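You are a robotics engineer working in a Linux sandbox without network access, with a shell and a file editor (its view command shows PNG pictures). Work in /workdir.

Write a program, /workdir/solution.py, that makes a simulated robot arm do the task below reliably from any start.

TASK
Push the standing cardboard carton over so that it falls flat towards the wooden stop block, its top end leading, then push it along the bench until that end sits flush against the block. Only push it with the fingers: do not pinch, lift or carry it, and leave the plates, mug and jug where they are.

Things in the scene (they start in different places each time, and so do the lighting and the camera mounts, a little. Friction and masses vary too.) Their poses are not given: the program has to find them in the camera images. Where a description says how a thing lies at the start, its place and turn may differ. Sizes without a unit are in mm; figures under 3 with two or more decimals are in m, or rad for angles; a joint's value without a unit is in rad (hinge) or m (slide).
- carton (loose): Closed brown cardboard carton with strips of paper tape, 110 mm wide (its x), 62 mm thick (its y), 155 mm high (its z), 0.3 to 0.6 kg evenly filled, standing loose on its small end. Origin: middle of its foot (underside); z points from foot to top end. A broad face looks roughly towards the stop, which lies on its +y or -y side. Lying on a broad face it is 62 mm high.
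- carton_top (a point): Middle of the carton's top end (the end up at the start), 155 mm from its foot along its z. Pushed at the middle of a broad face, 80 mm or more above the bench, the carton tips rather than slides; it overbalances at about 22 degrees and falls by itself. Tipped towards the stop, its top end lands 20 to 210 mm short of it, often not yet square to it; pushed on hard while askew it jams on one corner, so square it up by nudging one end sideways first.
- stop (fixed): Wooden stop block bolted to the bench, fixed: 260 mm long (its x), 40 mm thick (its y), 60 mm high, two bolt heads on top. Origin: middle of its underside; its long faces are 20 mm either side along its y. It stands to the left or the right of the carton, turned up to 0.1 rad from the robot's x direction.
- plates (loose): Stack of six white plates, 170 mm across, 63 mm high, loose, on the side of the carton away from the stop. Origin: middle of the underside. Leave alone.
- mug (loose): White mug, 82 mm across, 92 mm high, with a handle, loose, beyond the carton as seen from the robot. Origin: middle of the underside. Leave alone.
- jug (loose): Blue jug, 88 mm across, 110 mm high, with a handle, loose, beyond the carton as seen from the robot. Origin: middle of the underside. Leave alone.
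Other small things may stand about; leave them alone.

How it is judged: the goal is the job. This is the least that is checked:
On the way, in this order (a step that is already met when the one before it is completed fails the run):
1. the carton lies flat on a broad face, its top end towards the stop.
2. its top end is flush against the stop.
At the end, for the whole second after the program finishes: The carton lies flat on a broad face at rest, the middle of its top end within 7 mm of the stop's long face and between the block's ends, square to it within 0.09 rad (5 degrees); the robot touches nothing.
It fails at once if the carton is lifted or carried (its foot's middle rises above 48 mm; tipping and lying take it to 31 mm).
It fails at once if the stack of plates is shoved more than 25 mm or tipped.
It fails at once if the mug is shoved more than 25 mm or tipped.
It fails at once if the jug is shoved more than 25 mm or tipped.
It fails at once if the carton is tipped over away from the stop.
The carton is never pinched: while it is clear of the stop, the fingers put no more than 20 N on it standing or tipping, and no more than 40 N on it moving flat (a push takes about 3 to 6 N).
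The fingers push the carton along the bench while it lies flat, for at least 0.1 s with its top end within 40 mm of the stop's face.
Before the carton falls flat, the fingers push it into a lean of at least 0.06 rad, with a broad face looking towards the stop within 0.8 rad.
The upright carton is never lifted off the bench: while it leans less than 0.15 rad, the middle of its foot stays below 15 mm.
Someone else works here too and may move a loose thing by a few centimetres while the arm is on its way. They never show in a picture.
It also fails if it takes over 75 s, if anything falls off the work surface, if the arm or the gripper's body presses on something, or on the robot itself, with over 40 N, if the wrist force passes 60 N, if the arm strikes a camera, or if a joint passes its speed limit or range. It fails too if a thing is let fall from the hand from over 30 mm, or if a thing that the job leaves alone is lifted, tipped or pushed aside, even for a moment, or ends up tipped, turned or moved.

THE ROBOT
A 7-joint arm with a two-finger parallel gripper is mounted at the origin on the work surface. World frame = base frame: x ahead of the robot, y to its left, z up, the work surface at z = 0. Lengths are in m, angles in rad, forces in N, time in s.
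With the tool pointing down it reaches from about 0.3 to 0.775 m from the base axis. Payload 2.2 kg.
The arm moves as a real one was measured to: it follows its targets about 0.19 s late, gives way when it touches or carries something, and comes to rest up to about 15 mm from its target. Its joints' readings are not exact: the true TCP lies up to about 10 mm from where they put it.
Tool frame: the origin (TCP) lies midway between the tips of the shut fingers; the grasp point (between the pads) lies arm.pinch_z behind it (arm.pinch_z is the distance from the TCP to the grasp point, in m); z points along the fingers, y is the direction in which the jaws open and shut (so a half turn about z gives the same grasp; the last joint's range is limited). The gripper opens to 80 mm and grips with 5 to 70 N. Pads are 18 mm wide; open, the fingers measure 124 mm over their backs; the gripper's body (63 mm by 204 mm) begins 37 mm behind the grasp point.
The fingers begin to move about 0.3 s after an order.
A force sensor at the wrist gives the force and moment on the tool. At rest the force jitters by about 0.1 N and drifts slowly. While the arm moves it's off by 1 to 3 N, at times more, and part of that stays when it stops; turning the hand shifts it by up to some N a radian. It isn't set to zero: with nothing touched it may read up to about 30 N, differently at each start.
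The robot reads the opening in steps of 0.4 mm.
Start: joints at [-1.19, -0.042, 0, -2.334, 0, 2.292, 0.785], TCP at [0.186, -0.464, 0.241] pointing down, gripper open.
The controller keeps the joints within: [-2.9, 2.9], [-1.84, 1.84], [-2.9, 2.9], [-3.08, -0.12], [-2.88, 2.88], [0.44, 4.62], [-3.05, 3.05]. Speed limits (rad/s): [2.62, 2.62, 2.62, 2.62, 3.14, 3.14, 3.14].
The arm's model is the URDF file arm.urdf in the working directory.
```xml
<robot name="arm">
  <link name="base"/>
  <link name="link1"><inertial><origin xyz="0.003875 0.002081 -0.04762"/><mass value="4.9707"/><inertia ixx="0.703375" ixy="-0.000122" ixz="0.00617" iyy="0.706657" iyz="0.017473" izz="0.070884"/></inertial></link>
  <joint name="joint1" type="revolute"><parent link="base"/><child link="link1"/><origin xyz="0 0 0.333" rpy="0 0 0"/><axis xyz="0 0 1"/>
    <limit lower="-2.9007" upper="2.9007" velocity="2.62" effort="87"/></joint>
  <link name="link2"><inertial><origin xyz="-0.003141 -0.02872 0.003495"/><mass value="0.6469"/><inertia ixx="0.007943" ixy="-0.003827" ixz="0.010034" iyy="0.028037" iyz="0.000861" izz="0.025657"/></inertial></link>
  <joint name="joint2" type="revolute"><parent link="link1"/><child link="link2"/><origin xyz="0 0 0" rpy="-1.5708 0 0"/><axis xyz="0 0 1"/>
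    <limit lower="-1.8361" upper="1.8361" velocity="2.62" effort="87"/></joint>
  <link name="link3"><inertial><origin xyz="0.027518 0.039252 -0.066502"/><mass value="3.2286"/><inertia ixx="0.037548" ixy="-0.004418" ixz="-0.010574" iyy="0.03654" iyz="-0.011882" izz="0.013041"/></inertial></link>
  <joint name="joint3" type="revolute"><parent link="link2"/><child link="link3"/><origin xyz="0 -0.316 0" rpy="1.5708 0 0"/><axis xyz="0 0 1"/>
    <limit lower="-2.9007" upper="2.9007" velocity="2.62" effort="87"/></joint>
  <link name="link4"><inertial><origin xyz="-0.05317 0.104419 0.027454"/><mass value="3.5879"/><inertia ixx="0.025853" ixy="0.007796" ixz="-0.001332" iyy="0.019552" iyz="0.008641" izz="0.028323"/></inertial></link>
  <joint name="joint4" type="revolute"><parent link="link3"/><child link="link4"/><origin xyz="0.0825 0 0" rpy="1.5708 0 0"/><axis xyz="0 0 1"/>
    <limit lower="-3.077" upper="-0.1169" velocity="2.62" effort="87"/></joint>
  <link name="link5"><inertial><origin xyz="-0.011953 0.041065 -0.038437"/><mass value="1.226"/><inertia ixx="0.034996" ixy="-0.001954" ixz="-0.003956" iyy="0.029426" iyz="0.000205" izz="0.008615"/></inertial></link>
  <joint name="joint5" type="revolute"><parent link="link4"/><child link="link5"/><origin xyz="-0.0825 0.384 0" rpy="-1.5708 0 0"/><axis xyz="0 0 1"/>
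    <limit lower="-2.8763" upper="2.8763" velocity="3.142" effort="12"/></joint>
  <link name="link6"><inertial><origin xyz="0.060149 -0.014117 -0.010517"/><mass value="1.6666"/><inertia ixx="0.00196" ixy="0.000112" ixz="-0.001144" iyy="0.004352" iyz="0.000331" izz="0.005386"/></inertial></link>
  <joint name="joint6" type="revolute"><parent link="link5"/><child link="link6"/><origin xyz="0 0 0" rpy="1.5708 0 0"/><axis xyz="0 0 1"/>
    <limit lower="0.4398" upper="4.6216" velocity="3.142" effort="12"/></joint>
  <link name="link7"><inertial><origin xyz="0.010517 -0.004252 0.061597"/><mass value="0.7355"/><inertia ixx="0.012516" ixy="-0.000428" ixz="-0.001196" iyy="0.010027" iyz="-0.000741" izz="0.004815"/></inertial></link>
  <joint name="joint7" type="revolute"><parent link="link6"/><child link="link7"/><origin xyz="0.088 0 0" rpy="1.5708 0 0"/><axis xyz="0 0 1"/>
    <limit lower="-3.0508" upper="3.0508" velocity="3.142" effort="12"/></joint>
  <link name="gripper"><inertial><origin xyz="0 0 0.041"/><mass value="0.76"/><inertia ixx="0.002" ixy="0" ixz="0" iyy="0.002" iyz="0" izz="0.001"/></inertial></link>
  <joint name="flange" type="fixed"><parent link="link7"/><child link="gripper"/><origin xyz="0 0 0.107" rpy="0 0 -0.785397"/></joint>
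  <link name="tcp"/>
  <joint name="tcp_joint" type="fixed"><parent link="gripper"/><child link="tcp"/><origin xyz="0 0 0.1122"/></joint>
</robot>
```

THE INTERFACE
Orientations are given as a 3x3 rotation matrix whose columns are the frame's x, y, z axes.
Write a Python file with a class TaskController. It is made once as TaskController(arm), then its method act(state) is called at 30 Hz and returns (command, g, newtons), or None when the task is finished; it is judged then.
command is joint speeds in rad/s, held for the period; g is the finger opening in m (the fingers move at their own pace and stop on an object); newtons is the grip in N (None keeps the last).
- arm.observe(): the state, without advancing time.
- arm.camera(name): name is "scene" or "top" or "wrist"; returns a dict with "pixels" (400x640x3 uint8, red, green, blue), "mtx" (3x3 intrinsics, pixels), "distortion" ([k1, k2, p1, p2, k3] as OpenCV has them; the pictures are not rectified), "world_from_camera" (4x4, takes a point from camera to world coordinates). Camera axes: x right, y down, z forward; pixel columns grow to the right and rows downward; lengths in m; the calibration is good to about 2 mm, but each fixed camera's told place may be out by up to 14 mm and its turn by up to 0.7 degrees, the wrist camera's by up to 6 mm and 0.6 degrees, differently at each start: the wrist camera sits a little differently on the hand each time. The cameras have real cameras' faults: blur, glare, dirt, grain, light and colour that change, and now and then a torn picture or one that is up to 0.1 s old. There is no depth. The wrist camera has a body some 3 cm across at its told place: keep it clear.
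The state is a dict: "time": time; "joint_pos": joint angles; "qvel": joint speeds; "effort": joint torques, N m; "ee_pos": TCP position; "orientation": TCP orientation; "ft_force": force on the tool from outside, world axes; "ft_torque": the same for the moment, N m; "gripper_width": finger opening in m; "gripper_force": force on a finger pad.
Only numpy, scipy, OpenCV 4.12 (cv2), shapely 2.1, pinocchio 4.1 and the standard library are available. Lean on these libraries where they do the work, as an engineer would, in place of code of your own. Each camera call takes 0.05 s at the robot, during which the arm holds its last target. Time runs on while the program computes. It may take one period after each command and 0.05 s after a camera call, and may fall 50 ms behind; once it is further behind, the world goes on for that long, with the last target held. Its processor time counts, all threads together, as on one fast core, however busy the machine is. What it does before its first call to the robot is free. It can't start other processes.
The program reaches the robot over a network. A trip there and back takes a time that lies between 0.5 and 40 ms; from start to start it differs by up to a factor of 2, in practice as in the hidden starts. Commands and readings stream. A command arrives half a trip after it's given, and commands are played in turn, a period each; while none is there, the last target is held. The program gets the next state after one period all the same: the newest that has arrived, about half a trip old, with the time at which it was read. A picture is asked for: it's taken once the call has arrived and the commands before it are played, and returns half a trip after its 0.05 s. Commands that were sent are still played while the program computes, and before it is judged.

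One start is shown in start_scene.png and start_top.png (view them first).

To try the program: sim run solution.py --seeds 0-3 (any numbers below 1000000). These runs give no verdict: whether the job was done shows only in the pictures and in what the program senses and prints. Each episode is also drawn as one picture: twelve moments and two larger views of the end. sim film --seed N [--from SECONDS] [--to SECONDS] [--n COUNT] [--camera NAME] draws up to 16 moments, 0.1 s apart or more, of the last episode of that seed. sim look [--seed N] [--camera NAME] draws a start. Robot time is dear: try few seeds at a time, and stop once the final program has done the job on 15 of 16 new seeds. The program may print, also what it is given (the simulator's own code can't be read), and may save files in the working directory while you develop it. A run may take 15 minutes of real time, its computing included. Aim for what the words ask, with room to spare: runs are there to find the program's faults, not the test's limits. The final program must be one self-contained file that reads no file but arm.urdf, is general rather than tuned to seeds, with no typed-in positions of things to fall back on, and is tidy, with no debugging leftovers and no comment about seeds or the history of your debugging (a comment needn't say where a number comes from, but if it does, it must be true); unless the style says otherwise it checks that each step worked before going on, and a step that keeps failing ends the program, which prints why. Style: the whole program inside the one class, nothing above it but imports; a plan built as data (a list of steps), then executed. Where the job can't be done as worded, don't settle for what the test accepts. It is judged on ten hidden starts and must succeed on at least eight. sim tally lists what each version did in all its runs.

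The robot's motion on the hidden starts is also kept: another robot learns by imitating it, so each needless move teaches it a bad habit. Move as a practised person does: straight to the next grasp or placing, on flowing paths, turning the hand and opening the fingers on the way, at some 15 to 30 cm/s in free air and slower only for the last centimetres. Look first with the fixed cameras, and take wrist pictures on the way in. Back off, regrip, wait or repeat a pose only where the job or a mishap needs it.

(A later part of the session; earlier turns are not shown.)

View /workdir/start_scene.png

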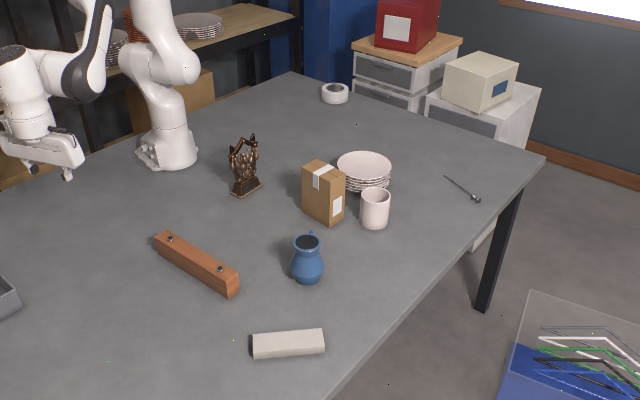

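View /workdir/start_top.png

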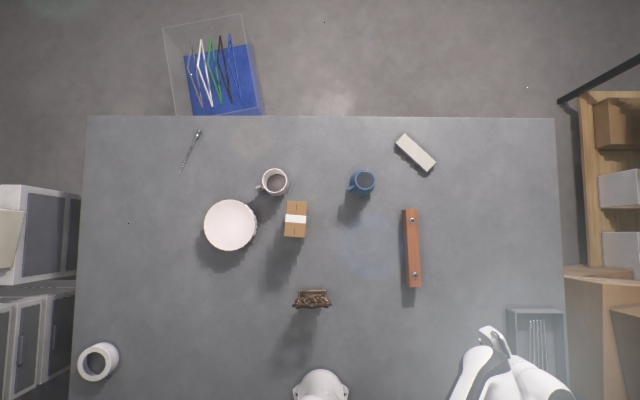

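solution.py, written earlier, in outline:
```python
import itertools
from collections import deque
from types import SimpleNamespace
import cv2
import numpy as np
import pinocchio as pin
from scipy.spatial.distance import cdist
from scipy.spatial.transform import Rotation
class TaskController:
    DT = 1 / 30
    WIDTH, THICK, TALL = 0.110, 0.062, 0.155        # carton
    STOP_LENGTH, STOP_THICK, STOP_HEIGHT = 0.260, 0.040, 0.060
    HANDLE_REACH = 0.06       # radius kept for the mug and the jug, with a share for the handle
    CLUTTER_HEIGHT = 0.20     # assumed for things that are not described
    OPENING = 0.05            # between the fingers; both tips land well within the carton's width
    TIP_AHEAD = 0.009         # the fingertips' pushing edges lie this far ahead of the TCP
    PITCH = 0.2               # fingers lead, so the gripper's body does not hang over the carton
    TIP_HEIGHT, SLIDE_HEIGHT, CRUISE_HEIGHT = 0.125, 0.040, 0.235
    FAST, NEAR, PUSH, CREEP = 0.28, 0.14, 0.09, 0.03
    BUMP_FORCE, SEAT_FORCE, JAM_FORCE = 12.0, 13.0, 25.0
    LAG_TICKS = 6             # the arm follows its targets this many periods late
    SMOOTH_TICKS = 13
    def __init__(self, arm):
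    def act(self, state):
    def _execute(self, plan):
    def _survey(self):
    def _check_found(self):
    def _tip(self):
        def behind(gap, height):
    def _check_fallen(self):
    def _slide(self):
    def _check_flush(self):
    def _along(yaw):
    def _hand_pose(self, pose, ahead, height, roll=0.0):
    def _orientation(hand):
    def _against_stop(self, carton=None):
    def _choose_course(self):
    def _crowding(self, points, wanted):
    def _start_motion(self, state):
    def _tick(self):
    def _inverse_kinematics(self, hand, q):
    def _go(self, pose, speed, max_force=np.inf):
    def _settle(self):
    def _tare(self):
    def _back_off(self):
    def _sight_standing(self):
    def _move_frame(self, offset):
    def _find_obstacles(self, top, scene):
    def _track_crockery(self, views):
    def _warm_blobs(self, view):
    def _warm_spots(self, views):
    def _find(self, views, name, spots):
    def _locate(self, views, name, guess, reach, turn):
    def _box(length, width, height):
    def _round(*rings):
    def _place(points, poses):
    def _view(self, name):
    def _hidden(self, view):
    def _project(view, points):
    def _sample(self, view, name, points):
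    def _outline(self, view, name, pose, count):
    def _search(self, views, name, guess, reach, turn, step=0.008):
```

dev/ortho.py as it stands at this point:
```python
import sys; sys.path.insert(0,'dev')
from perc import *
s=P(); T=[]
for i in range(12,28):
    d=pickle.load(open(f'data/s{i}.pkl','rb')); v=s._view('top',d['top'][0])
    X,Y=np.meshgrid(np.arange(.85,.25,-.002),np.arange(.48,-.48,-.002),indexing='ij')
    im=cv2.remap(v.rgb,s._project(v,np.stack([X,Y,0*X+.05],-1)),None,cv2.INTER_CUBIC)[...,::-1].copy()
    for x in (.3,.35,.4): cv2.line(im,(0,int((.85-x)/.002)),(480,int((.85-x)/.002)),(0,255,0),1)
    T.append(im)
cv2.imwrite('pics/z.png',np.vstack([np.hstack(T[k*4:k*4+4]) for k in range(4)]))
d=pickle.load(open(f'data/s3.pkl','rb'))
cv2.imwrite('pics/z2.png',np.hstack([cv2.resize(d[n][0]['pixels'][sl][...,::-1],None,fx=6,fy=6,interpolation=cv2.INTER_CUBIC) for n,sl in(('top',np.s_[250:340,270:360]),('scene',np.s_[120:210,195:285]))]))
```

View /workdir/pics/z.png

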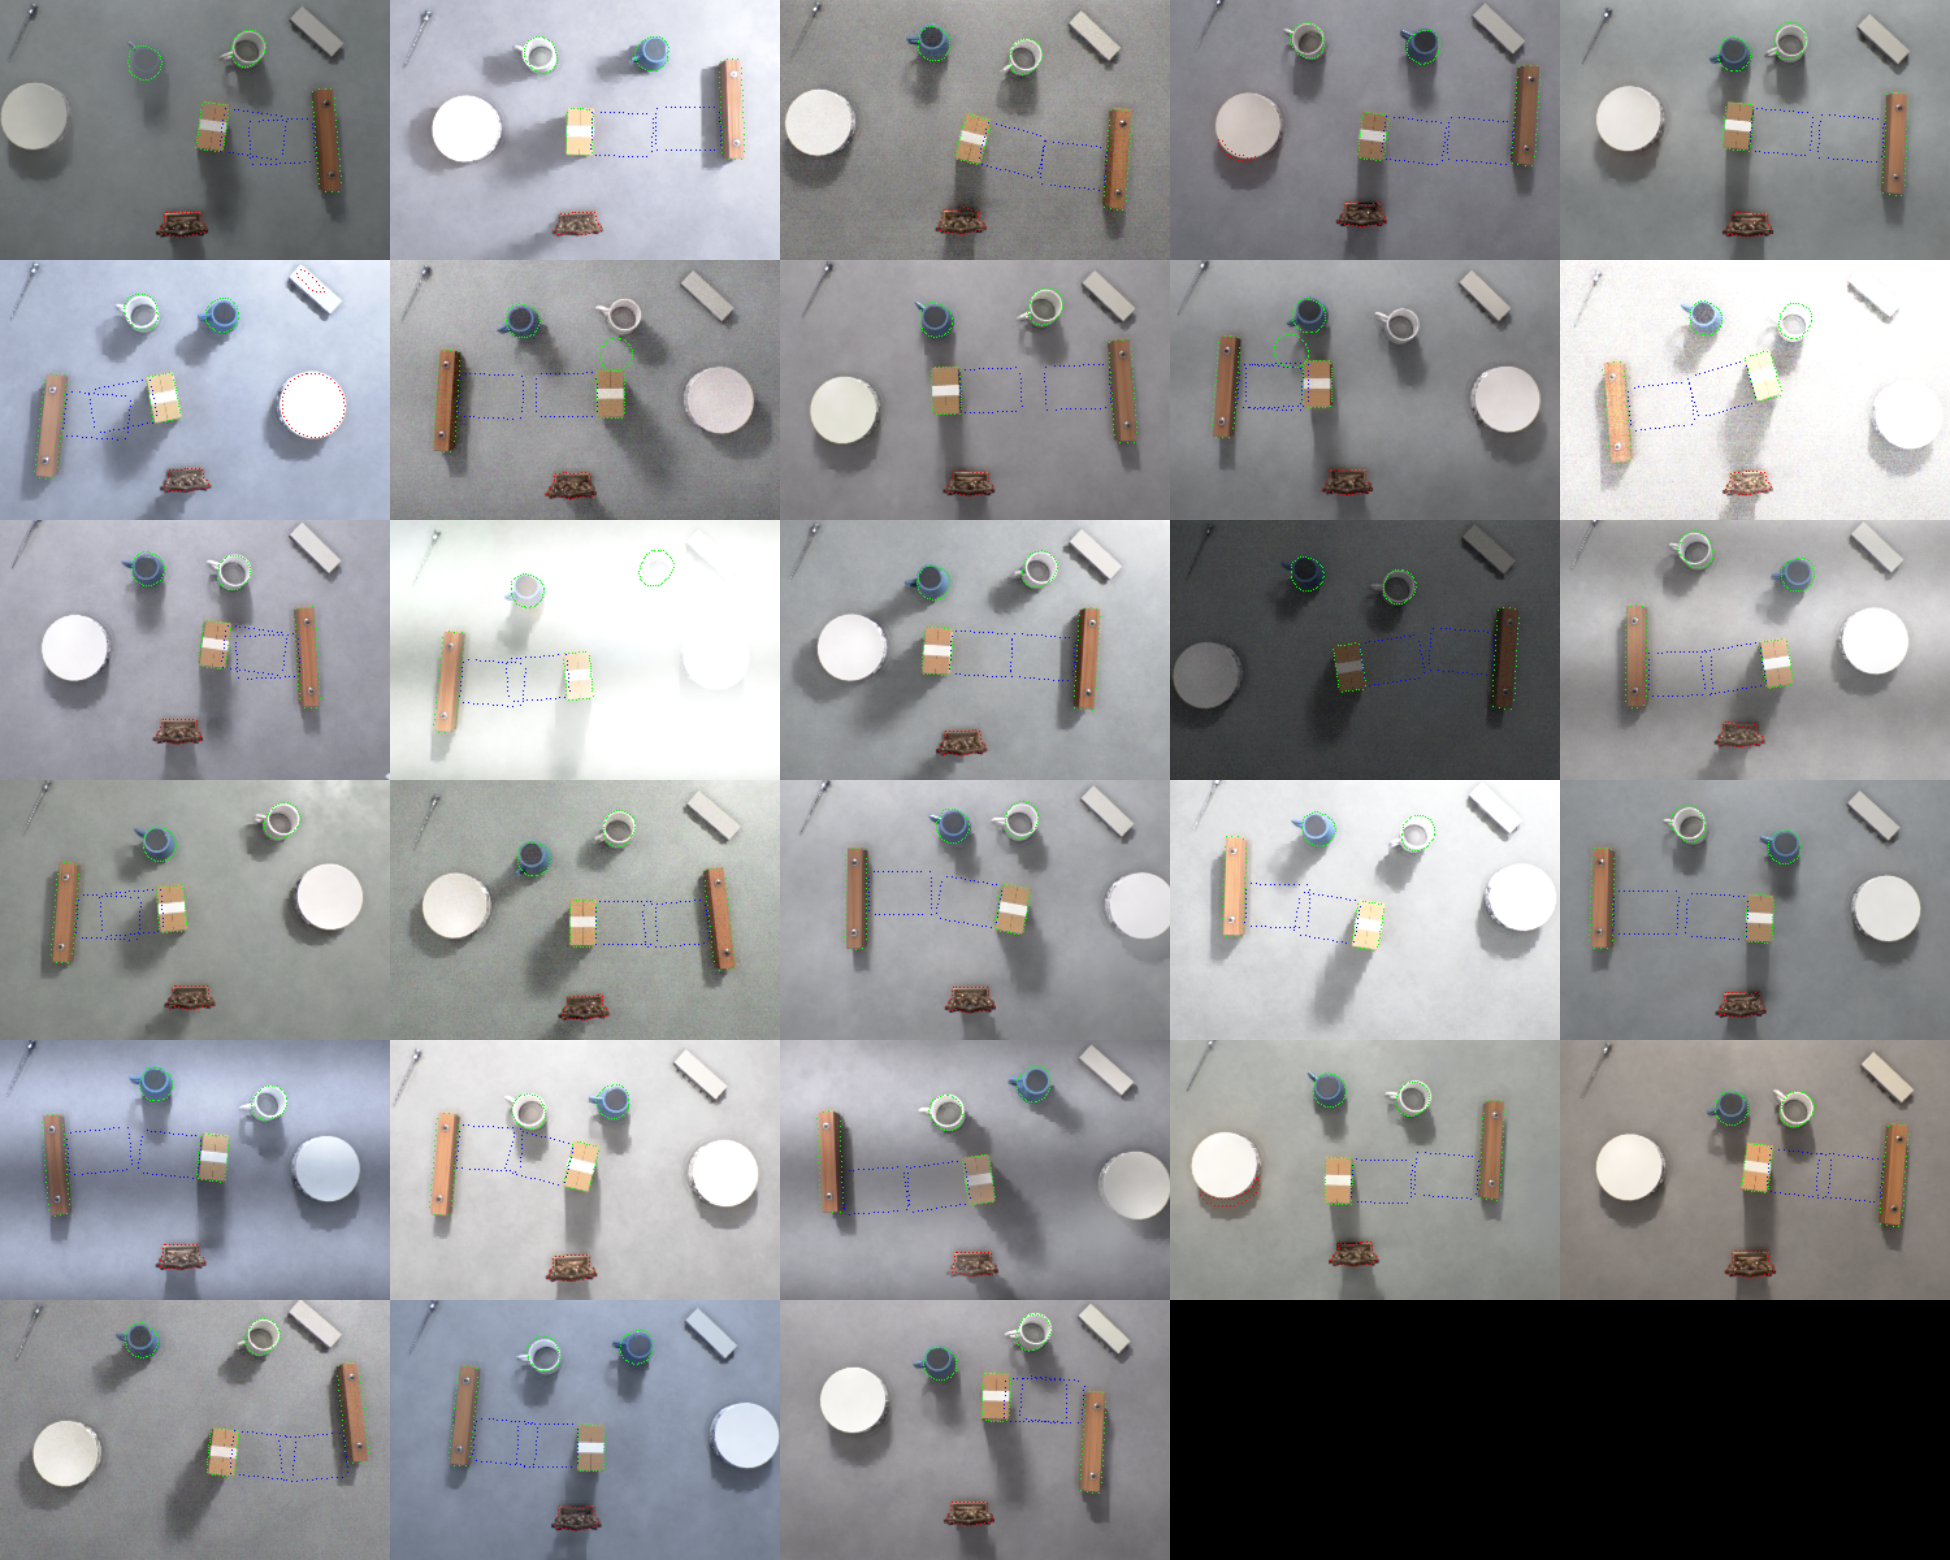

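```bash
cd /workdir; cat > dev/wrap.py <<'E'

_Base = TaskController
import pickle, hashlib, time as _time
class _Arm:
    def __init__(s, arm, owner): s.arm=arm; s.o=owner
    def camera(s, n):
        d=s.arm.camera(n); s.o.shots.append((s.o.state['time'],n,d,s.o.state)); return d
class TaskController(_Base):
    def __init__(s, arm):
        s.shots=[]; s.log=[]; s.fits=[]
        super().__init__(_Arm(arm,s))
        np.set_printoptions(precision=3,suppress=True,linewidth=200)
    def _locate(s, views, name, guess, reach, turn):
        r=super()._locate(views,name,guess,reach,turn)
        print('%.2f'%s.state['time'],name,[v.name for v in views],r,'' if r is None else r-guess)
        s.fits.append((len(s.shots),name,[v.name for v in views],guess.copy(),None if r is None else r.copy(),{k:v.copy() for k,v in s.shift.items()},None if s.stop is None else s.stop.copy()))
        return r
    def _choose_course(s):
        c,r=super()._choose_course(); print('  course',s._against_stop(),'->',s._against_stop(c[-1]),'roll',round(r,2),{k:v[:2] for k,v in s.crockery.items()}); s.course=c; return c,r
    def _back_off(s):
        print('%.2f'%s.state['time'],'  back off',s.seated,np.mean(s.forces,0)-s.force_zero,'by hand',s._against_stop())
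        yield from super()._back_off()
    def act(s, state):
        out=super().act(state)
        s.log.append(dict(state,ref=np.average(s.trail,axis=0,weights=s.window),goal=s.goal.copy(),qs=s.q_sent.copy(),qw=s.q_wanted[-1].copy(),zero=s.force_zero.copy()))
        if out is None:
            for n in('top','scene'): s.arm.camera(n)
            name='data/run_%s.pkl'%hashlib.md5(s.shots[0][2]['world_from_camera'].tobytes()).hexdigest()[:6]
            pickle.dump(dict(log=s.log,shots=s.shots,fits=s.fits,stop=s.stop,carton=s.carton,shift=s.shift,crockery=s.crockery,clutter=s.clutter),open(name,'wb')); print(name)
        return out
E
cat > dev/run.sh <<'E'
cd /workdir; cat solution.py dev/wrap.py > dev/dbg.py; sim run dev/dbg.py --seeds $1 | tee /tmp/o.txt
python - <<'P'
import re,os
for s,f in re.findall(r'seed (\d+):(?:(?!\nseed ).)*?(data/run_\w+\.pkl)',open('/tmp/o.txt').read(),re.S): os.rename(f,f'data/r{s}.pkl')
P
E
bash dev/run.sh 0,5 || true; python -c "import matplotlib; print(matplotlib.__version__)"
```

```text
seed 0: ran (11.92 s, 0.18 s of it while the program computed)
  peaks (forces smoothed over 0.04 s; joint_speed as a share of its limit): {'wrist_N': 17.38, 'joint_speed': 0.22}
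  printed:
    0.03 stop ['top', 'scene'] [ 0.516 -0.335  1.61 ] [0. 0. 0.]
    0.03 standing ['top', 'scene'] [ 0.55  -0.035  1.416] [ 0.001 -0.004  0.002]
    3.00 standing ['wrist'] [ 0.561 -0.056  4.579] [ 0.012 -0.021  0.022]
    3.56 standing ['wrist'] [ 0.562 -0.055  4.576] [ 0.001  0.001 -0.003]
    5.55 lying ['top', 'scene'] [ 0.532 -0.147  4.561] [-0.015  0.016 -0.015]
    5.55 lying ['wrist'] [ 0.546 -0.167  4.575] [-0.001 -0.004 -0.001]
      course [ 0.091  0.01  -0.176] -> [0.02  0.004 0.   ] roll 0.0 {'mug': array([ 0.769, -0.154]), 'jug': array([0.735, 0.114])}
    8.89   back off True [-1.984 13.567  0.043] by hand [0.007 0.003 0.   ]
    10.32 lying ['top', 'scene', 'wrist'] [ 0.537 -0.249  4.744] [ 0.009  0.002 -0.008]
    Done: gap 8.5 mm, 11 mm off the stop's middle, -0.008 rad off square.
    data/run_fca6e2.pkl
seed 5: ran (12.19 s, 0.25 s of it while the program computed)
  peaks (forces smoothed over 0.04 s; joint_speed as a share of its limit): {'wrist_N': 18.86, 'joint_speed': 0.2}
  printed:
    0.03 stop ['top', 'scene'] [0.454 0.37  1.475] [ 0.     0.    -0.002]
    0.03 standing ['top', 'scene'] [0.518 0.075 1.741] [-0.002 -0.    -0.005]
    2.77 standing ['wrist'] [0.524 0.07  1.756] [ 0.006 -0.006  0.015]
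    3.23 standing ['wrist'] [0.524 0.071 1.759] [0.    0.001 0.003]
    5.27 lying ['top', 'scene'] [0.499 0.185 1.747] [-0.005  0.007 -0.011]
    5.27 lying ['wrist'] [0.505 0.182 1.767] [0.001 0.005 0.008]
      course [ 0.086 -0.04   0.292] -> [ 0.021 -0.031  0.   ] roll 0.0 {'mug': array([0.745, 0.129]), 'jug': array([ 0.735, -0.081])}
    9.15   back off False [ -1.105 -13.66   -1.055] by hand [-0.007 -0.03   0.   ]
    10.58 lying ['top', 'scene', 'wrist'] [0.49  0.267 1.479] [ 0.009 -0.008  0.004]
    Done: gap 0.3 mm, -39 mm off the stop's middle, 0.004 rad off square.
    data/run_e86262.pkl
seed 0 drawn, picture: /workdir/pics/film_30_0.png
seed 5 drawn, picture: /workdir/pics/film_30_5.png
2 run
Traceback (most recent call last):
  File "<string>", line 1, in <module>
    import matplotlib; print(matplotlib.__version__)
    ^^^^^^^^^^^^^^^^^
ModuleNotFoundError: No module named 'matplotlib'
```

View /workdir/pics/film_30_0.png

```bash
cd /workdir; cat > dev/trace.py <<'E'
import pickle,sys,numpy as np
sys.path.insert(0,'.')
from solution import TaskController as C
from scipy.spatial.transform import Rotation as R
np.set_printoptions(precision=1,suppress=True,linewidth=200,floatmode='fixed')
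d=pickle.load(open(f'data/r{sys.argv[1]}.pkl','rb')); L=d['log']; st=int(sys.argv[2]); t0=float(sys.argv[3]) if len(sys.argv)>3 else 0
for k in range(6,len(L),st):
    l=L[k]; r=L[k-6]['ref']
    if l['time']<t0: continue
    v=np.linalg.norm(l['ee_pos']-L[k-1]['ee_pos'])/max(l['time']-L[k-1]['time'],1e-3)
    print('%.2f'%l['time'],l['ee_pos']*1000,'v%4.0f'%(v*1000),'err',(l['ee_pos']-r[:3])*1000,'rot',R.from_matrix(l['orientation']@C._orientation(r).T).as_rotvec()*1000,'F',l['ft_force']-l['zero'],'trim',(l['qs']-l['qw'])*1000)
E
python dev/trace.py 0 4
cat > dev/shots.py <<'E'
import pickle,sys,numpy as np,cv2
sys.path.insert(0,'.')
from solution import TaskController as C
rows=[]
for seed in sys.argv[1:]:
    d=pickle.load(open(f'data/r{seed}.pkl','rb')); T=[]
    for k,name,views,guess,res,shift,stop in d['fits'][2:]:
        for vn in views:
            t,n,shot,state=[s for s in d['shots'][:k] if s[1]==vn][-1]
            class A:
                def camera(s,n): return shot
            c=C(A()); c.state=state; c.shift=shift; c.stop=stop; v=c._view(vn)
            im=cv2.remap(shot['pixels'],*c.maps[vn],cv2.INTER_LINEAR)[...,::-1].copy(); im[np.isnan(v.warm),0]=200
            f=c._refine(v,name,res if res is not None else guess)
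            z=1 if vn=='wrist' else 2.5
            ctr=c._project(v,np.r_[f.pose[:2],.05]); o=np.zeros(2) if vn=='wrist' else np.clip(ctr-[128,80],0,[384,240]).astype(int)
            if z>1: im=cv2.resize(im[o[1]:o[1]+160,o[0]:o[0]+256],None,fx=z,fy=z,interpolation=cv2.INTER_CUBIC)
            for u in c._project(v,c._outline(v,name,f.pose,80)[0]): cv2.circle(im,tuple(int(x) for x in np.clip((u-o+.5)*z,-99,999)),2,(0,255,0) if f.good else (0,0,255),-1)
            cv2.putText(im,f'{seed} {t:.1f} {vn} {np.round(f.pose,3)}',(5,22),0,.7,(0,255,255),2)
            if stop is not None and name=='lying':
                c.stop=stop; cv2.putText(im,str(np.round(c._against_stop(f.pose),4)),(5,48),0,.7,(0,255,255),2)
            T.append(cv2.resize(im,(480,300),interpolation=cv2.INTER_AREA))
    T+=[T[0]*0]*(-len(T)%4)
    rows+=[np.hstack(T[i:i+4]) for i in range(0,len(T),4)]
cv2.imwrite('pics/z.png',np.vstack(rows))
E
python dev/shots.py 0 5
```

View /workdir/pics/z.png

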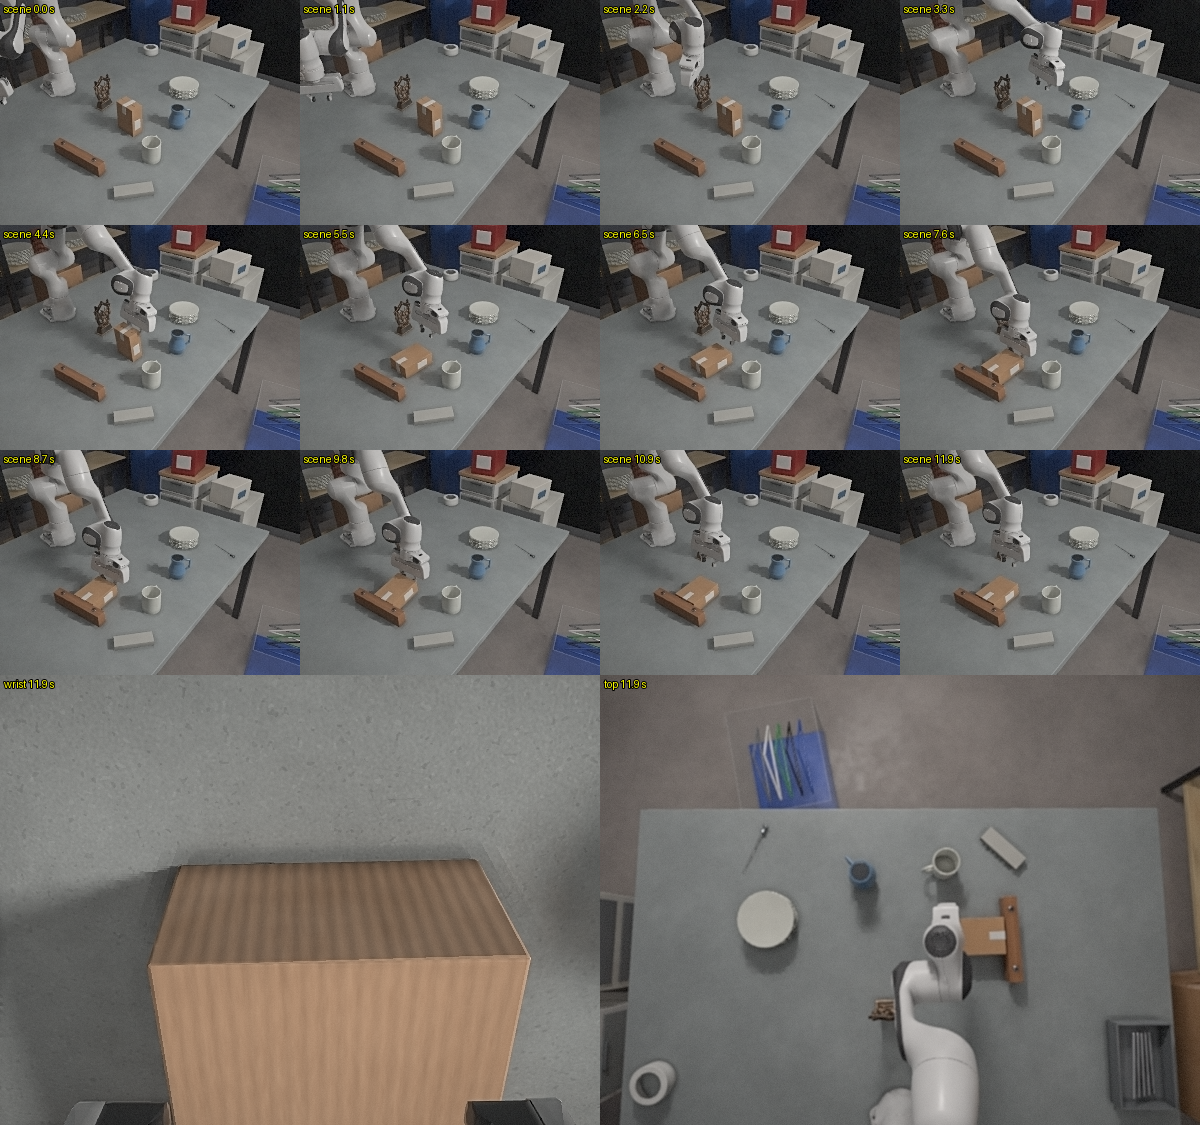

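```text
0.50 [ 186.5 -464.3  241.9] v   1 err [ 0.0 -0.0  0.0] rot [-1.6 -0.6  0.0] F [  5.2  10.4 -17.5] trim [-0.0 -0.0  0.0  0.0  0.0 -0.0  0.0]
0.63 [ 188.4 -463.5  241.9] v  32 err [ 0.2 -1.5 -0.0] rot [-2.4 -0.7 -3.1] F [  4.2  10.6 -17.8] trim [ 0.1  0.0 -0.3  0.2  0.0 -0.5  0.1]
0.77 [ 198.4 -456.3  239.9] v 142 err [-0.7 -9.4 -1.8] rot [ -3.2  -0.8 -16.9] F [  2.1   8.6 -15.6] trim [ 0.6 -1.8 -1.4 -1.4  0.1 -1.1  1.1]
0.90 [ 219.4 -435.5  236.5] v 264 err [  0.1 -16.7  -4.8] rot [ -3.4  -0.7 -38.3] F [  3.6   8.3 -18.3] trim [ 1.6 -7.9 -2.8 -6.3  0.5 -2.4  1.2]
1.03 [ 245.0 -405.0  235.1] v 311 err [  3.8 -16.6  -5.8] rot [ -4.1  -0.1 -46.0] F [  5.9  11.4 -16.4] trim [  2.3 -16.6  -4.6 -12.9   1.4  -4.7  -1.7]
1.17 [ 268.2 -371.2  235.9] v 302 err [  5.1 -13.2  -4.6] rot [ -5.2   1.1 -46.1] F [  6.4  10.0 -18.8] trim [  2.2 -25.0  -6.7 -19.1   2.8  -7.0  -6.7]
1.30 [ 288.1 -337.9  237.5] v 285 err [  3.0 -10.2  -2.7] rot [ -7.4   1.2 -44.9] F [  3.0  10.2 -18.0] trim [  1.6 -31.2  -8.8 -23.6   4.5  -8.9 -12.1]
1.43 [ 306.6 -305.9  238.6] v 275 err [-0.4 -8.6 -1.1] rot [ -9.2  -0.4 -43.9] F [  5.7   9.0 -18.3] trim [  1.2 -34.8 -10.5 -26.2   6.3 -10.4 -16.8]
1.57 [ 325.6 -274.8  239.2] v 274 err [-3.3 -7.8 -0.1] rot [ -9.4  -3.5 -43.6] F [  3.9  10.5 -17.3] trim [  1.1 -36.0 -11.6 -27.0   7.8 -11.9 -20.3]
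1.70 [ 345.5 -243.8  239.4] v 279 err [-5.3 -7.2  0.5] rot [ -6.8  -7.7 -44.0] F [  5.1  10.5 -17.4] trim [  1.3 -35.5 -12.4 -26.3   8.4 -13.4 -22.5]
1.83 [ 364.9 -212.0  238.9] v 280 err [-7.8 -5.8  0.4] rot [ -2.2 -13.7 -45.6] F [  5.1  10.6 -17.4] trim [  1.6 -33.3 -12.9 -24.0   7.4 -15.5 -23.3]
1.97 [ 382.7 -179.7  239.5] v 271 err [-12.0  -3.9   1.4] rot [  1.1 -19.4 -46.9] F [  6.3   8.7 -18.1] trim [  2.1 -28.0 -13.2 -18.5   4.2 -18.4 -22.8]
2.10 [ 401.5 -149.4  241.7] v 268 err [-15.0  -3.9   4.0] rot [ -0.6 -22.3 -46.0] F [  4.2  10.4 -15.9] trim [  2.4 -19.3 -13.4 -10.6   0.0 -21.3 -21.4]
2.23 [ 422.5 -120.5  243.3] v 270 err [-16.0  -5.4   6.0] rot [ -2.2 -22.9 -44.4] F [  4.6  10.8 -16.6] trim [  2.7  -8.8 -13.4  -1.9  -3.9 -24.0 -19.8]
2.37 [444.9 -92.0 243.4] v 274 err [-15.4  -7.2   6.5] rot [ -2.1 -21.2 -43.0] F [  3.9  10.2 -17.9] trim [  3.1   1.7 -13.1   6.6  -7.1 -26.4 -18.1]
2.50 [468.2 -63.3 242.3] v 279 err [-14.1  -8.9   5.7] rot [ -0.8 -17.7 -41.9] F [  3.8   9.7 -18.1] trim [  3.5  10.8 -12.7  14.0  -9.6 -28.7 -16.5]
2.63 [491.6 -34.0 240.4] v 282 err [-12.6 -10.0   4.3] rot [  0.8 -13.4 -41.3] F [  4.8   9.3 -17.5] trim [  4.0  18.2 -12.0  20.4 -11.5 -31.0 -15.1]
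2.77 [515.0  -4.4 238.3] v 283 err [-11.2 -10.7   2.6] rot [  2.1  -9.2 -41.0] F [  6.8  12.1 -19.3] trim [  4.6  23.7 -11.2  25.8 -12.9 -33.1 -13.9]
2.90 [537.3  24.8 235.8] v 267 err [-10.1 -10.8   1.0] rot [  3.6  -5.7 -44.1] F [  5.9   9.1 -16.3] trim [  5.3  27.8 -10.4  30.4 -14.0 -35.2 -13.4]
3.09 [557.2  52.4 223.1] v 152 err [-3.7 -1.1 -4.7] rot [  1.1   7.3 -14.5] F [  5.8  12.9 -16.5] trim [  6.0  29.6 -10.1  34.0 -14.9 -37.1 -14.6]
3.23 [560.0  53.0 209.1] v 105 err [-3.7 -1.9 -3.1] rot [ -4.7  28.0 -13.9] F [  4.9   9.1 -17.2] trim [  5.8  26.8  -9.7  33.9 -14.8 -35.2 -16.3]
3.36 [562.5  46.9 195.5] v 117 err [-0.9 -4.0  1.2] rot [-7.7 33.7 -8.0] F [  4.9   8.8 -17.8] trim [  7.4  23.2 -10.6  30.4 -14.7 -28.3 -16.1]
3.49 [566.7  39.3 181.5] v 127 err [ 2.7 -4.4  3.6] rot [-7.6 29.9 -5.5] F [  5.4  10.6 -18.0] trim [  9.9  19.1 -11.7  24.1 -14.6 -19.5 -14.1]
3.68 [570.5  26.4 160.2] v 129 err [ 4.7 -7.1 -2.8] rot [-6.2 22.6 -1.7] F [-0.6 -0.6  0.5] trim [ 11.9  13.8 -11.6  17.2 -14.1 -12.9 -11.0]
3.82 [571.4  19.2 148.6] v  93 err [ 3.7 -3.5  0.2] rot [-5.5 21.0 -3.0] F [0.4 0.2 0.4] trim [ 13.6   8.2 -11.1  10.8 -13.6  -7.8  -8.3]
3.95 [572.1  11.7 138.5] v  97 err [2.9 0.0 3.6] rot [-4.9 16.0 -2.6] F [-0.6  0.9  0.1] trim [ 15.0   4.7 -11.8   5.2 -13.5  -2.0  -6.6]
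4.08 [571.9   2.0 129.9] v  97 err [2.4 1.9 3.0] rot [-4.2 13.5 -1.2] F [-0.3 -0.8  0.4] trim [ 15.9   2.9 -12.7   0.7 -13.8   3.6  -5.4]
4.22 [571.0  -9.5 125.9] v  89 err [2.8 2.7 0.2] rot [-5.9 12.1  0.7] F [-0.8 -0.9  1.2] trim [ 15.7   1.2 -12.9  -3.2 -14.0   8.5  -4.7]
4.35 [571.6 -18.8 125.9] v  66 err [ 5.1  5.2 -2.7] rot [-8.8  9.3  4.4] F [-1.0  1.1  0.9] trim [ 14.0  -1.7 -12.2  -7.8 -13.4  12.4  -4.8]
4.48 [571.3 -28.9 128.2] v  88 err [ 6.3  6.6 -4.4] rot [-12.4   8.2   7.0] F [-1.2  1.9  1.0] trim [ 10.8  -6.2 -11.0 -13.5 -11.5  15.8  -6.3]
4.62 [569.6 -42.0 131.7] v 111 err [ 6.2  5.3 -4.1] rot [-15.3   6.5   7.9] F [-0.8  0.4  1.3] trim [  7.5 -10.9  -9.6 -19.1  -8.6  18.7  -8.6]
4.75 [567.0 -57.0 134.7] v 117 err [ 5.3  2.4 -3.2] rot [-17.0   4.5   7.8] F [-1.2 -0.9  1.4] trim [  4.8 -15.0  -8.1 -23.8  -4.7  20.8 -10.8]
4.88 [564.0 -71.5 136.4] v 107 err [ 3.9 -0.0 -2.6] rot [-17.7   3.0   7.5] F [-0.2 -0.9  1.3] trim [  3.3 -18.2  -6.7 -27.2  -0.1  22.0 -12.8]
5.02 [561.0 -84.1 137.0] v  89 err [ 2.6 -0.5 -1.9] rot [-16.9   2.1   7.1] F [-0.1 -0.8  0.4] trim [  2.5 -20.7  -5.5 -29.6   4.8  22.4 -14.7]
5.15 [558.6 -92.0 136.8] v  39 err [ 1.3 -0.7 -1.2] rot [-13.7   1.5   5.5] F [-1.9 -1.3 -0.2] trim [  2.0 -22.3  -4.9 -30.9   9.2  22.6 -16.9]
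5.28 [558.1 -89.7 136.1] v  49 err [-0.2 -5.4 -0.7] rot [-9.6  1.3  6.4] F [-0.4 -1.4  0.2] trim [  2.0 -23.2  -4.8 -31.5  12.9  22.7 -18.7]
5.42 [559.5 -77.6 135.8] v 110 err [-0.9 -9.0  0.1] rot [-3.1  0.5 18.5] F [-1.1  0.6 -0.6] trim [  3.3 -23.4  -4.8 -31.3  15.0  21.9 -16.4]
5.55 [561.1 -64.2 135.7] v  86 err [-0.6 -4.7  0.6] rot [ 0.8 -2.4 25.4] F [0.4 1.0 0.3] trim [  5.0 -22.8  -4.7 -30.2  15.9  19.9 -10.9]
5.86 [561.7 -57.6 135.6] v   1 err [-0.2  0.5  0.6] rot [ 2.8 -4.5 23.7] F [ 0.5 -0.2 -0.9] trim [  4.9 -21.8  -4.6 -28.6  16.0  17.4  -6.6]
5.99 [561.6 -57.6 135.5] v   5 err [-0.3  0.6  1.1] rot [ 3.0 -4.8 20.5] F [ 0.9  0.2 -0.5] trim [  5.3 -20.8  -5.0 -26.9  16.1  15.0  -2.6]
6.12 [559.5 -57.6 133.2] v  38 err [-2.3  0.8  5.8] rot [ 3.3 -1.3 14.4] F [ 0.2  0.3 -0.1] trim [  6.2 -18.9  -5.9 -24.9  16.0  13.6   0.7]
6.26 [557.3 -57.7 123.6] v 100 err [-4.0  1.2 12.5] rot [ 7.8 -1.1  6.8] F [-0.9 -0.8  0.5] trim [  7.7 -14.5  -7.4 -21.8  14.6  14.2   3.9]
6.39 [555.8 -58.0 105.7] v 150 err [-5.2  1.3 13.6] rot [15.5 -0.6 -1.3] F [ 0.4  0.2 -0.8] trim [  9.7  -8.3  -9.3 -17.6  10.8  15.5   7.9]
6.53 [554.1 -58.1  83.9] v 169 err [-6.8  1.4 10.8] rot [20.2  1.3 -6.4] F [-0.4 -1.0 -0.9] trim [ 11.8  -2.4 -11.1 -12.6   4.9  16.0  12.5]
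6.66 [551.8 -58.3  62.4] v 154 err [-9.1  1.6  7.6] rot [19.9  3.9 -7.6] F [ 2.2  0.5 -1.4] trim [ 13.7   2.9 -12.5  -6.4  -1.1  15.1  16.8]
6.79 [551.2 -61.4  46.3] v 104 err [-9.1  3.1  3.4] rot [16.7  7.1 -6.5] F [ 0.3  0.3 -1.9] trim [ 15.1   7.5 -13.5   0.1  -6.5  13.9  20.6]
6.92 [552.3 -69.7  39.0] v  80 err [-6.2  5.3 -1.0] rot [ 8.4  7.2 -9.0] F [-0.3  0.9 -0.4] trim [ 14.8  10.2 -13.2   4.9 -10.8  13.0  22.9]
7.06 [553.2 -79.5  38.2] v  70 err [-1.3  7.3 -1.8] rot [  0.4   1.8 -20.1] F [ 0.2  1.6 -0.7] trim [ 12.0  10.9 -11.5   7.2 -13.4  12.6  21.3]
7.19 [553.2 -90.6  38.6] v  91 err [ 4.3  7.6 -1.4] rot [ -4.3  -0.8 -27.6] F [ 0.5  2.0 -0.4] trim [  8.1   9.9  -9.8   6.3 -14.9  13.5  16.7]
7.33 [ 551.3 -103.6   37.9] v  99 err [ 8.2  6.0 -2.1] rot [ -5.4  -3.6 -28.4] F [1.5 2.9 1.3] trim [  4.4   7.0  -8.2   2.2 -16.0  15.4  11.3]
7.46 [ 548.2 -116.4   36.8] v 100 err [10.5  4.7 -3.2] rot [ -4.9  -5.8 -25.0] F [0.7 3.7 1.5] trim [  1.3   2.7  -6.9  -3.8 -16.9  17.0   6.5]
7.59 [ 543.3 -129.1   36.4] v 103 err [10.6  3.8 -3.6] rot [ -4.1  -6.4 -20.4] F [1.1 2.3 0.7] trim [ -1.2  -2.4  -5.8 -10.3 -17.6  17.9   2.6]
7.72 [ 537.2 -141.3   36.5] v 100 err [ 8.9  2.9 -3.5] rot [ -3.4  -5.1 -17.2] F [ 0.3  2.6 -0.4] trim [ -3.4  -7.1  -4.8 -16.2 -18.2  18.5  -0.5]
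7.86 [ 531.6 -151.3   36.6] v  75 err [ 5.5  0.8 -3.4] rot [ -2.8  -2.6 -12.9] F [1.6 1.6 0.8] trim [ -5.1 -11.1  -3.7 -20.8 -18.8  18.9  -3.1]
7.99 [ 528.1 -157.4   36.8] v  40 err [ 2.2 -0.6 -3.2] rot [-2.7  0.4 -6.5] F [ 0.1  0.9 -0.7] trim [ -6.4 -14.1  -2.5 -23.8 -19.1  18.9  -4.7]
8.12 [ 526.5 -160.8   37.0] v  24 err [ 0.4 -0.0 -3.0] rot [-2.8  2.9 -2.0] F [ 0.6  1.6 -0.8] trim [ -7.8 -16.2  -0.9 -25.5 -19.3  18.8  -5.4]
8.26 [ 525.8 -162.8   37.0] v   3 err [-0.4  2.0 -3.0] rot [-1.8  4.1  2.0] F [ 0.9  3.0 -0.7] trim [ -9.6 -17.8   0.7 -26.2 -19.4  18.6  -5.7]
8.39 [ 525.7 -163.0   37.1] v   2 err [-0.7  5.7 -2.9] rot [0.5 4.4 5.7] F [ 0.3  4.6 -0.6] trim [-11.8 -18.9   1.8 -26.1 -19.5  18.3  -6.1]
8.53 [ 525.6 -163.3   37.1] v   2 err [-0.9  9.4 -2.9] rot [3.0 4.5 8.7] F [-0.3  7.1 -0.7] trim [-14.3 -19.4   2.0 -25.2 -19.5  17.9  -6.9]
8.66 [ 525.4 -163.6   37.1] v   3 err [-1.3 13.2 -2.9] rot [ 5.7  4.7 11.3] F [-0.9  8.9 -0.5] trim [-17.0 -19.5   1.2 -23.5 -19.5  17.4  -8.3]
8.79 [ 525.1 -163.9   37.1] v   3 err [-1.8 16.9 -2.9] rot [ 8.4  4.9 13.4] F [-1.4 12.0  0.0] trim [-19.9 -19.0  -0.4 -20.8 -19.5  16.9 -10.3]
8.93 [ 524.9 -164.1   37.2] v   2 err [-2.1 20.7 -2.8] rot [10.9  4.9 15.0] F [-2.3 15.1  0.7] trim [-23.0 -17.9  -3.0 -17.1 -19.3  16.3 -12.9]
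9.06 [ 524.9 -164.2   37.2] v   0 err [-2.3 24.5 -2.8] rot [13.2  4.4 15.3] F [-2.7 17.3  0.7] trim [-26.3 -16.3  -6.3 -12.6 -19.1  15.6 -16.6]
9.19 [ 524.9 -164.2   37.2] v   1 err [-2.2 23.2 -2.8] rot [14.0  4.2 15.0] F [-2.5 16.8  0.4] trim [-30.0 -14.4 -10.1  -7.5 -18.8  14.8 -21.0]
9.32 [ 524.9 -164.0   37.2] v   1 err [-1.6 14.4 -2.8] rot [14.1  4.2 15.2] F [-1.1 13.4 -1.0] trim [-32.5 -13.0 -13.9  -3.3 -19.1  14.0 -23.7]
9.46 [ 524.9 -163.7   37.3] v   4 err [-0.4 -1.5 -2.9] rot [14.0  4.0 15.4] F [-0.2  7.0 -3.2] trim [-31.1 -13.2 -17.5  -1.8 -20.6  13.4 -21.1]
9.59 [ 525.4 -163.1   39.3] v  30 err [  1.0 -14.7  -5.6] rot [12.4  0.4 12.0] F [ 0.2  4.5 -3.5] trim [-24.8 -15.5 -20.7  -3.6 -23.0  12.5 -12.9]
9.72 [ 526.7 -161.9   48.1] v  89 err [  2.6 -18.7 -11.1] rot [ 8.2 -9.5 10.4] F [-1.8  5.4 -4.8] trim [-16.7 -20.2 -22.3  -7.2 -24.5   8.6  -3.2]
9.86 [ 527.6 -160.9   65.2] v 152 err [  3.5 -18.9 -12.8] rot [ -3.2 -12.9  10.5] F [-1.6  3.3 -3.2] trim [-10.4 -26.6 -21.3 -11.2 -22.6   2.1   3.3]
9.99 [ 530.5 -162.1   89.8] v 201 err [  6.5 -21.1  -7.2] rot [-18.0 -20.4   2.7] F [-0.5  2.7 -2.3] trim [ -5.9 -32.3 -18.6 -15.6 -16.7  -4.1   5.3]
10.12 [ 531.9 -162.4  115.8] v 184 err [  7.9 -22.3  -0.0] rot [-27.4 -26.2 -12.2] F [ 1.2  0.7 -1.4] trim [ -2.4 -35.7 -15.0 -20.7  -8.9  -8.3   3.2]
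10.26 [ 530.4 -158.2  135.0] v 124 err [  6.4 -18.9   4.8] rot [-27.7 -26.5 -16.7] F [-0.6  0.7 -0.9] trim [  0.4 -36.7 -11.6 -24.9  -0.9 -11.0  -1.1]
```

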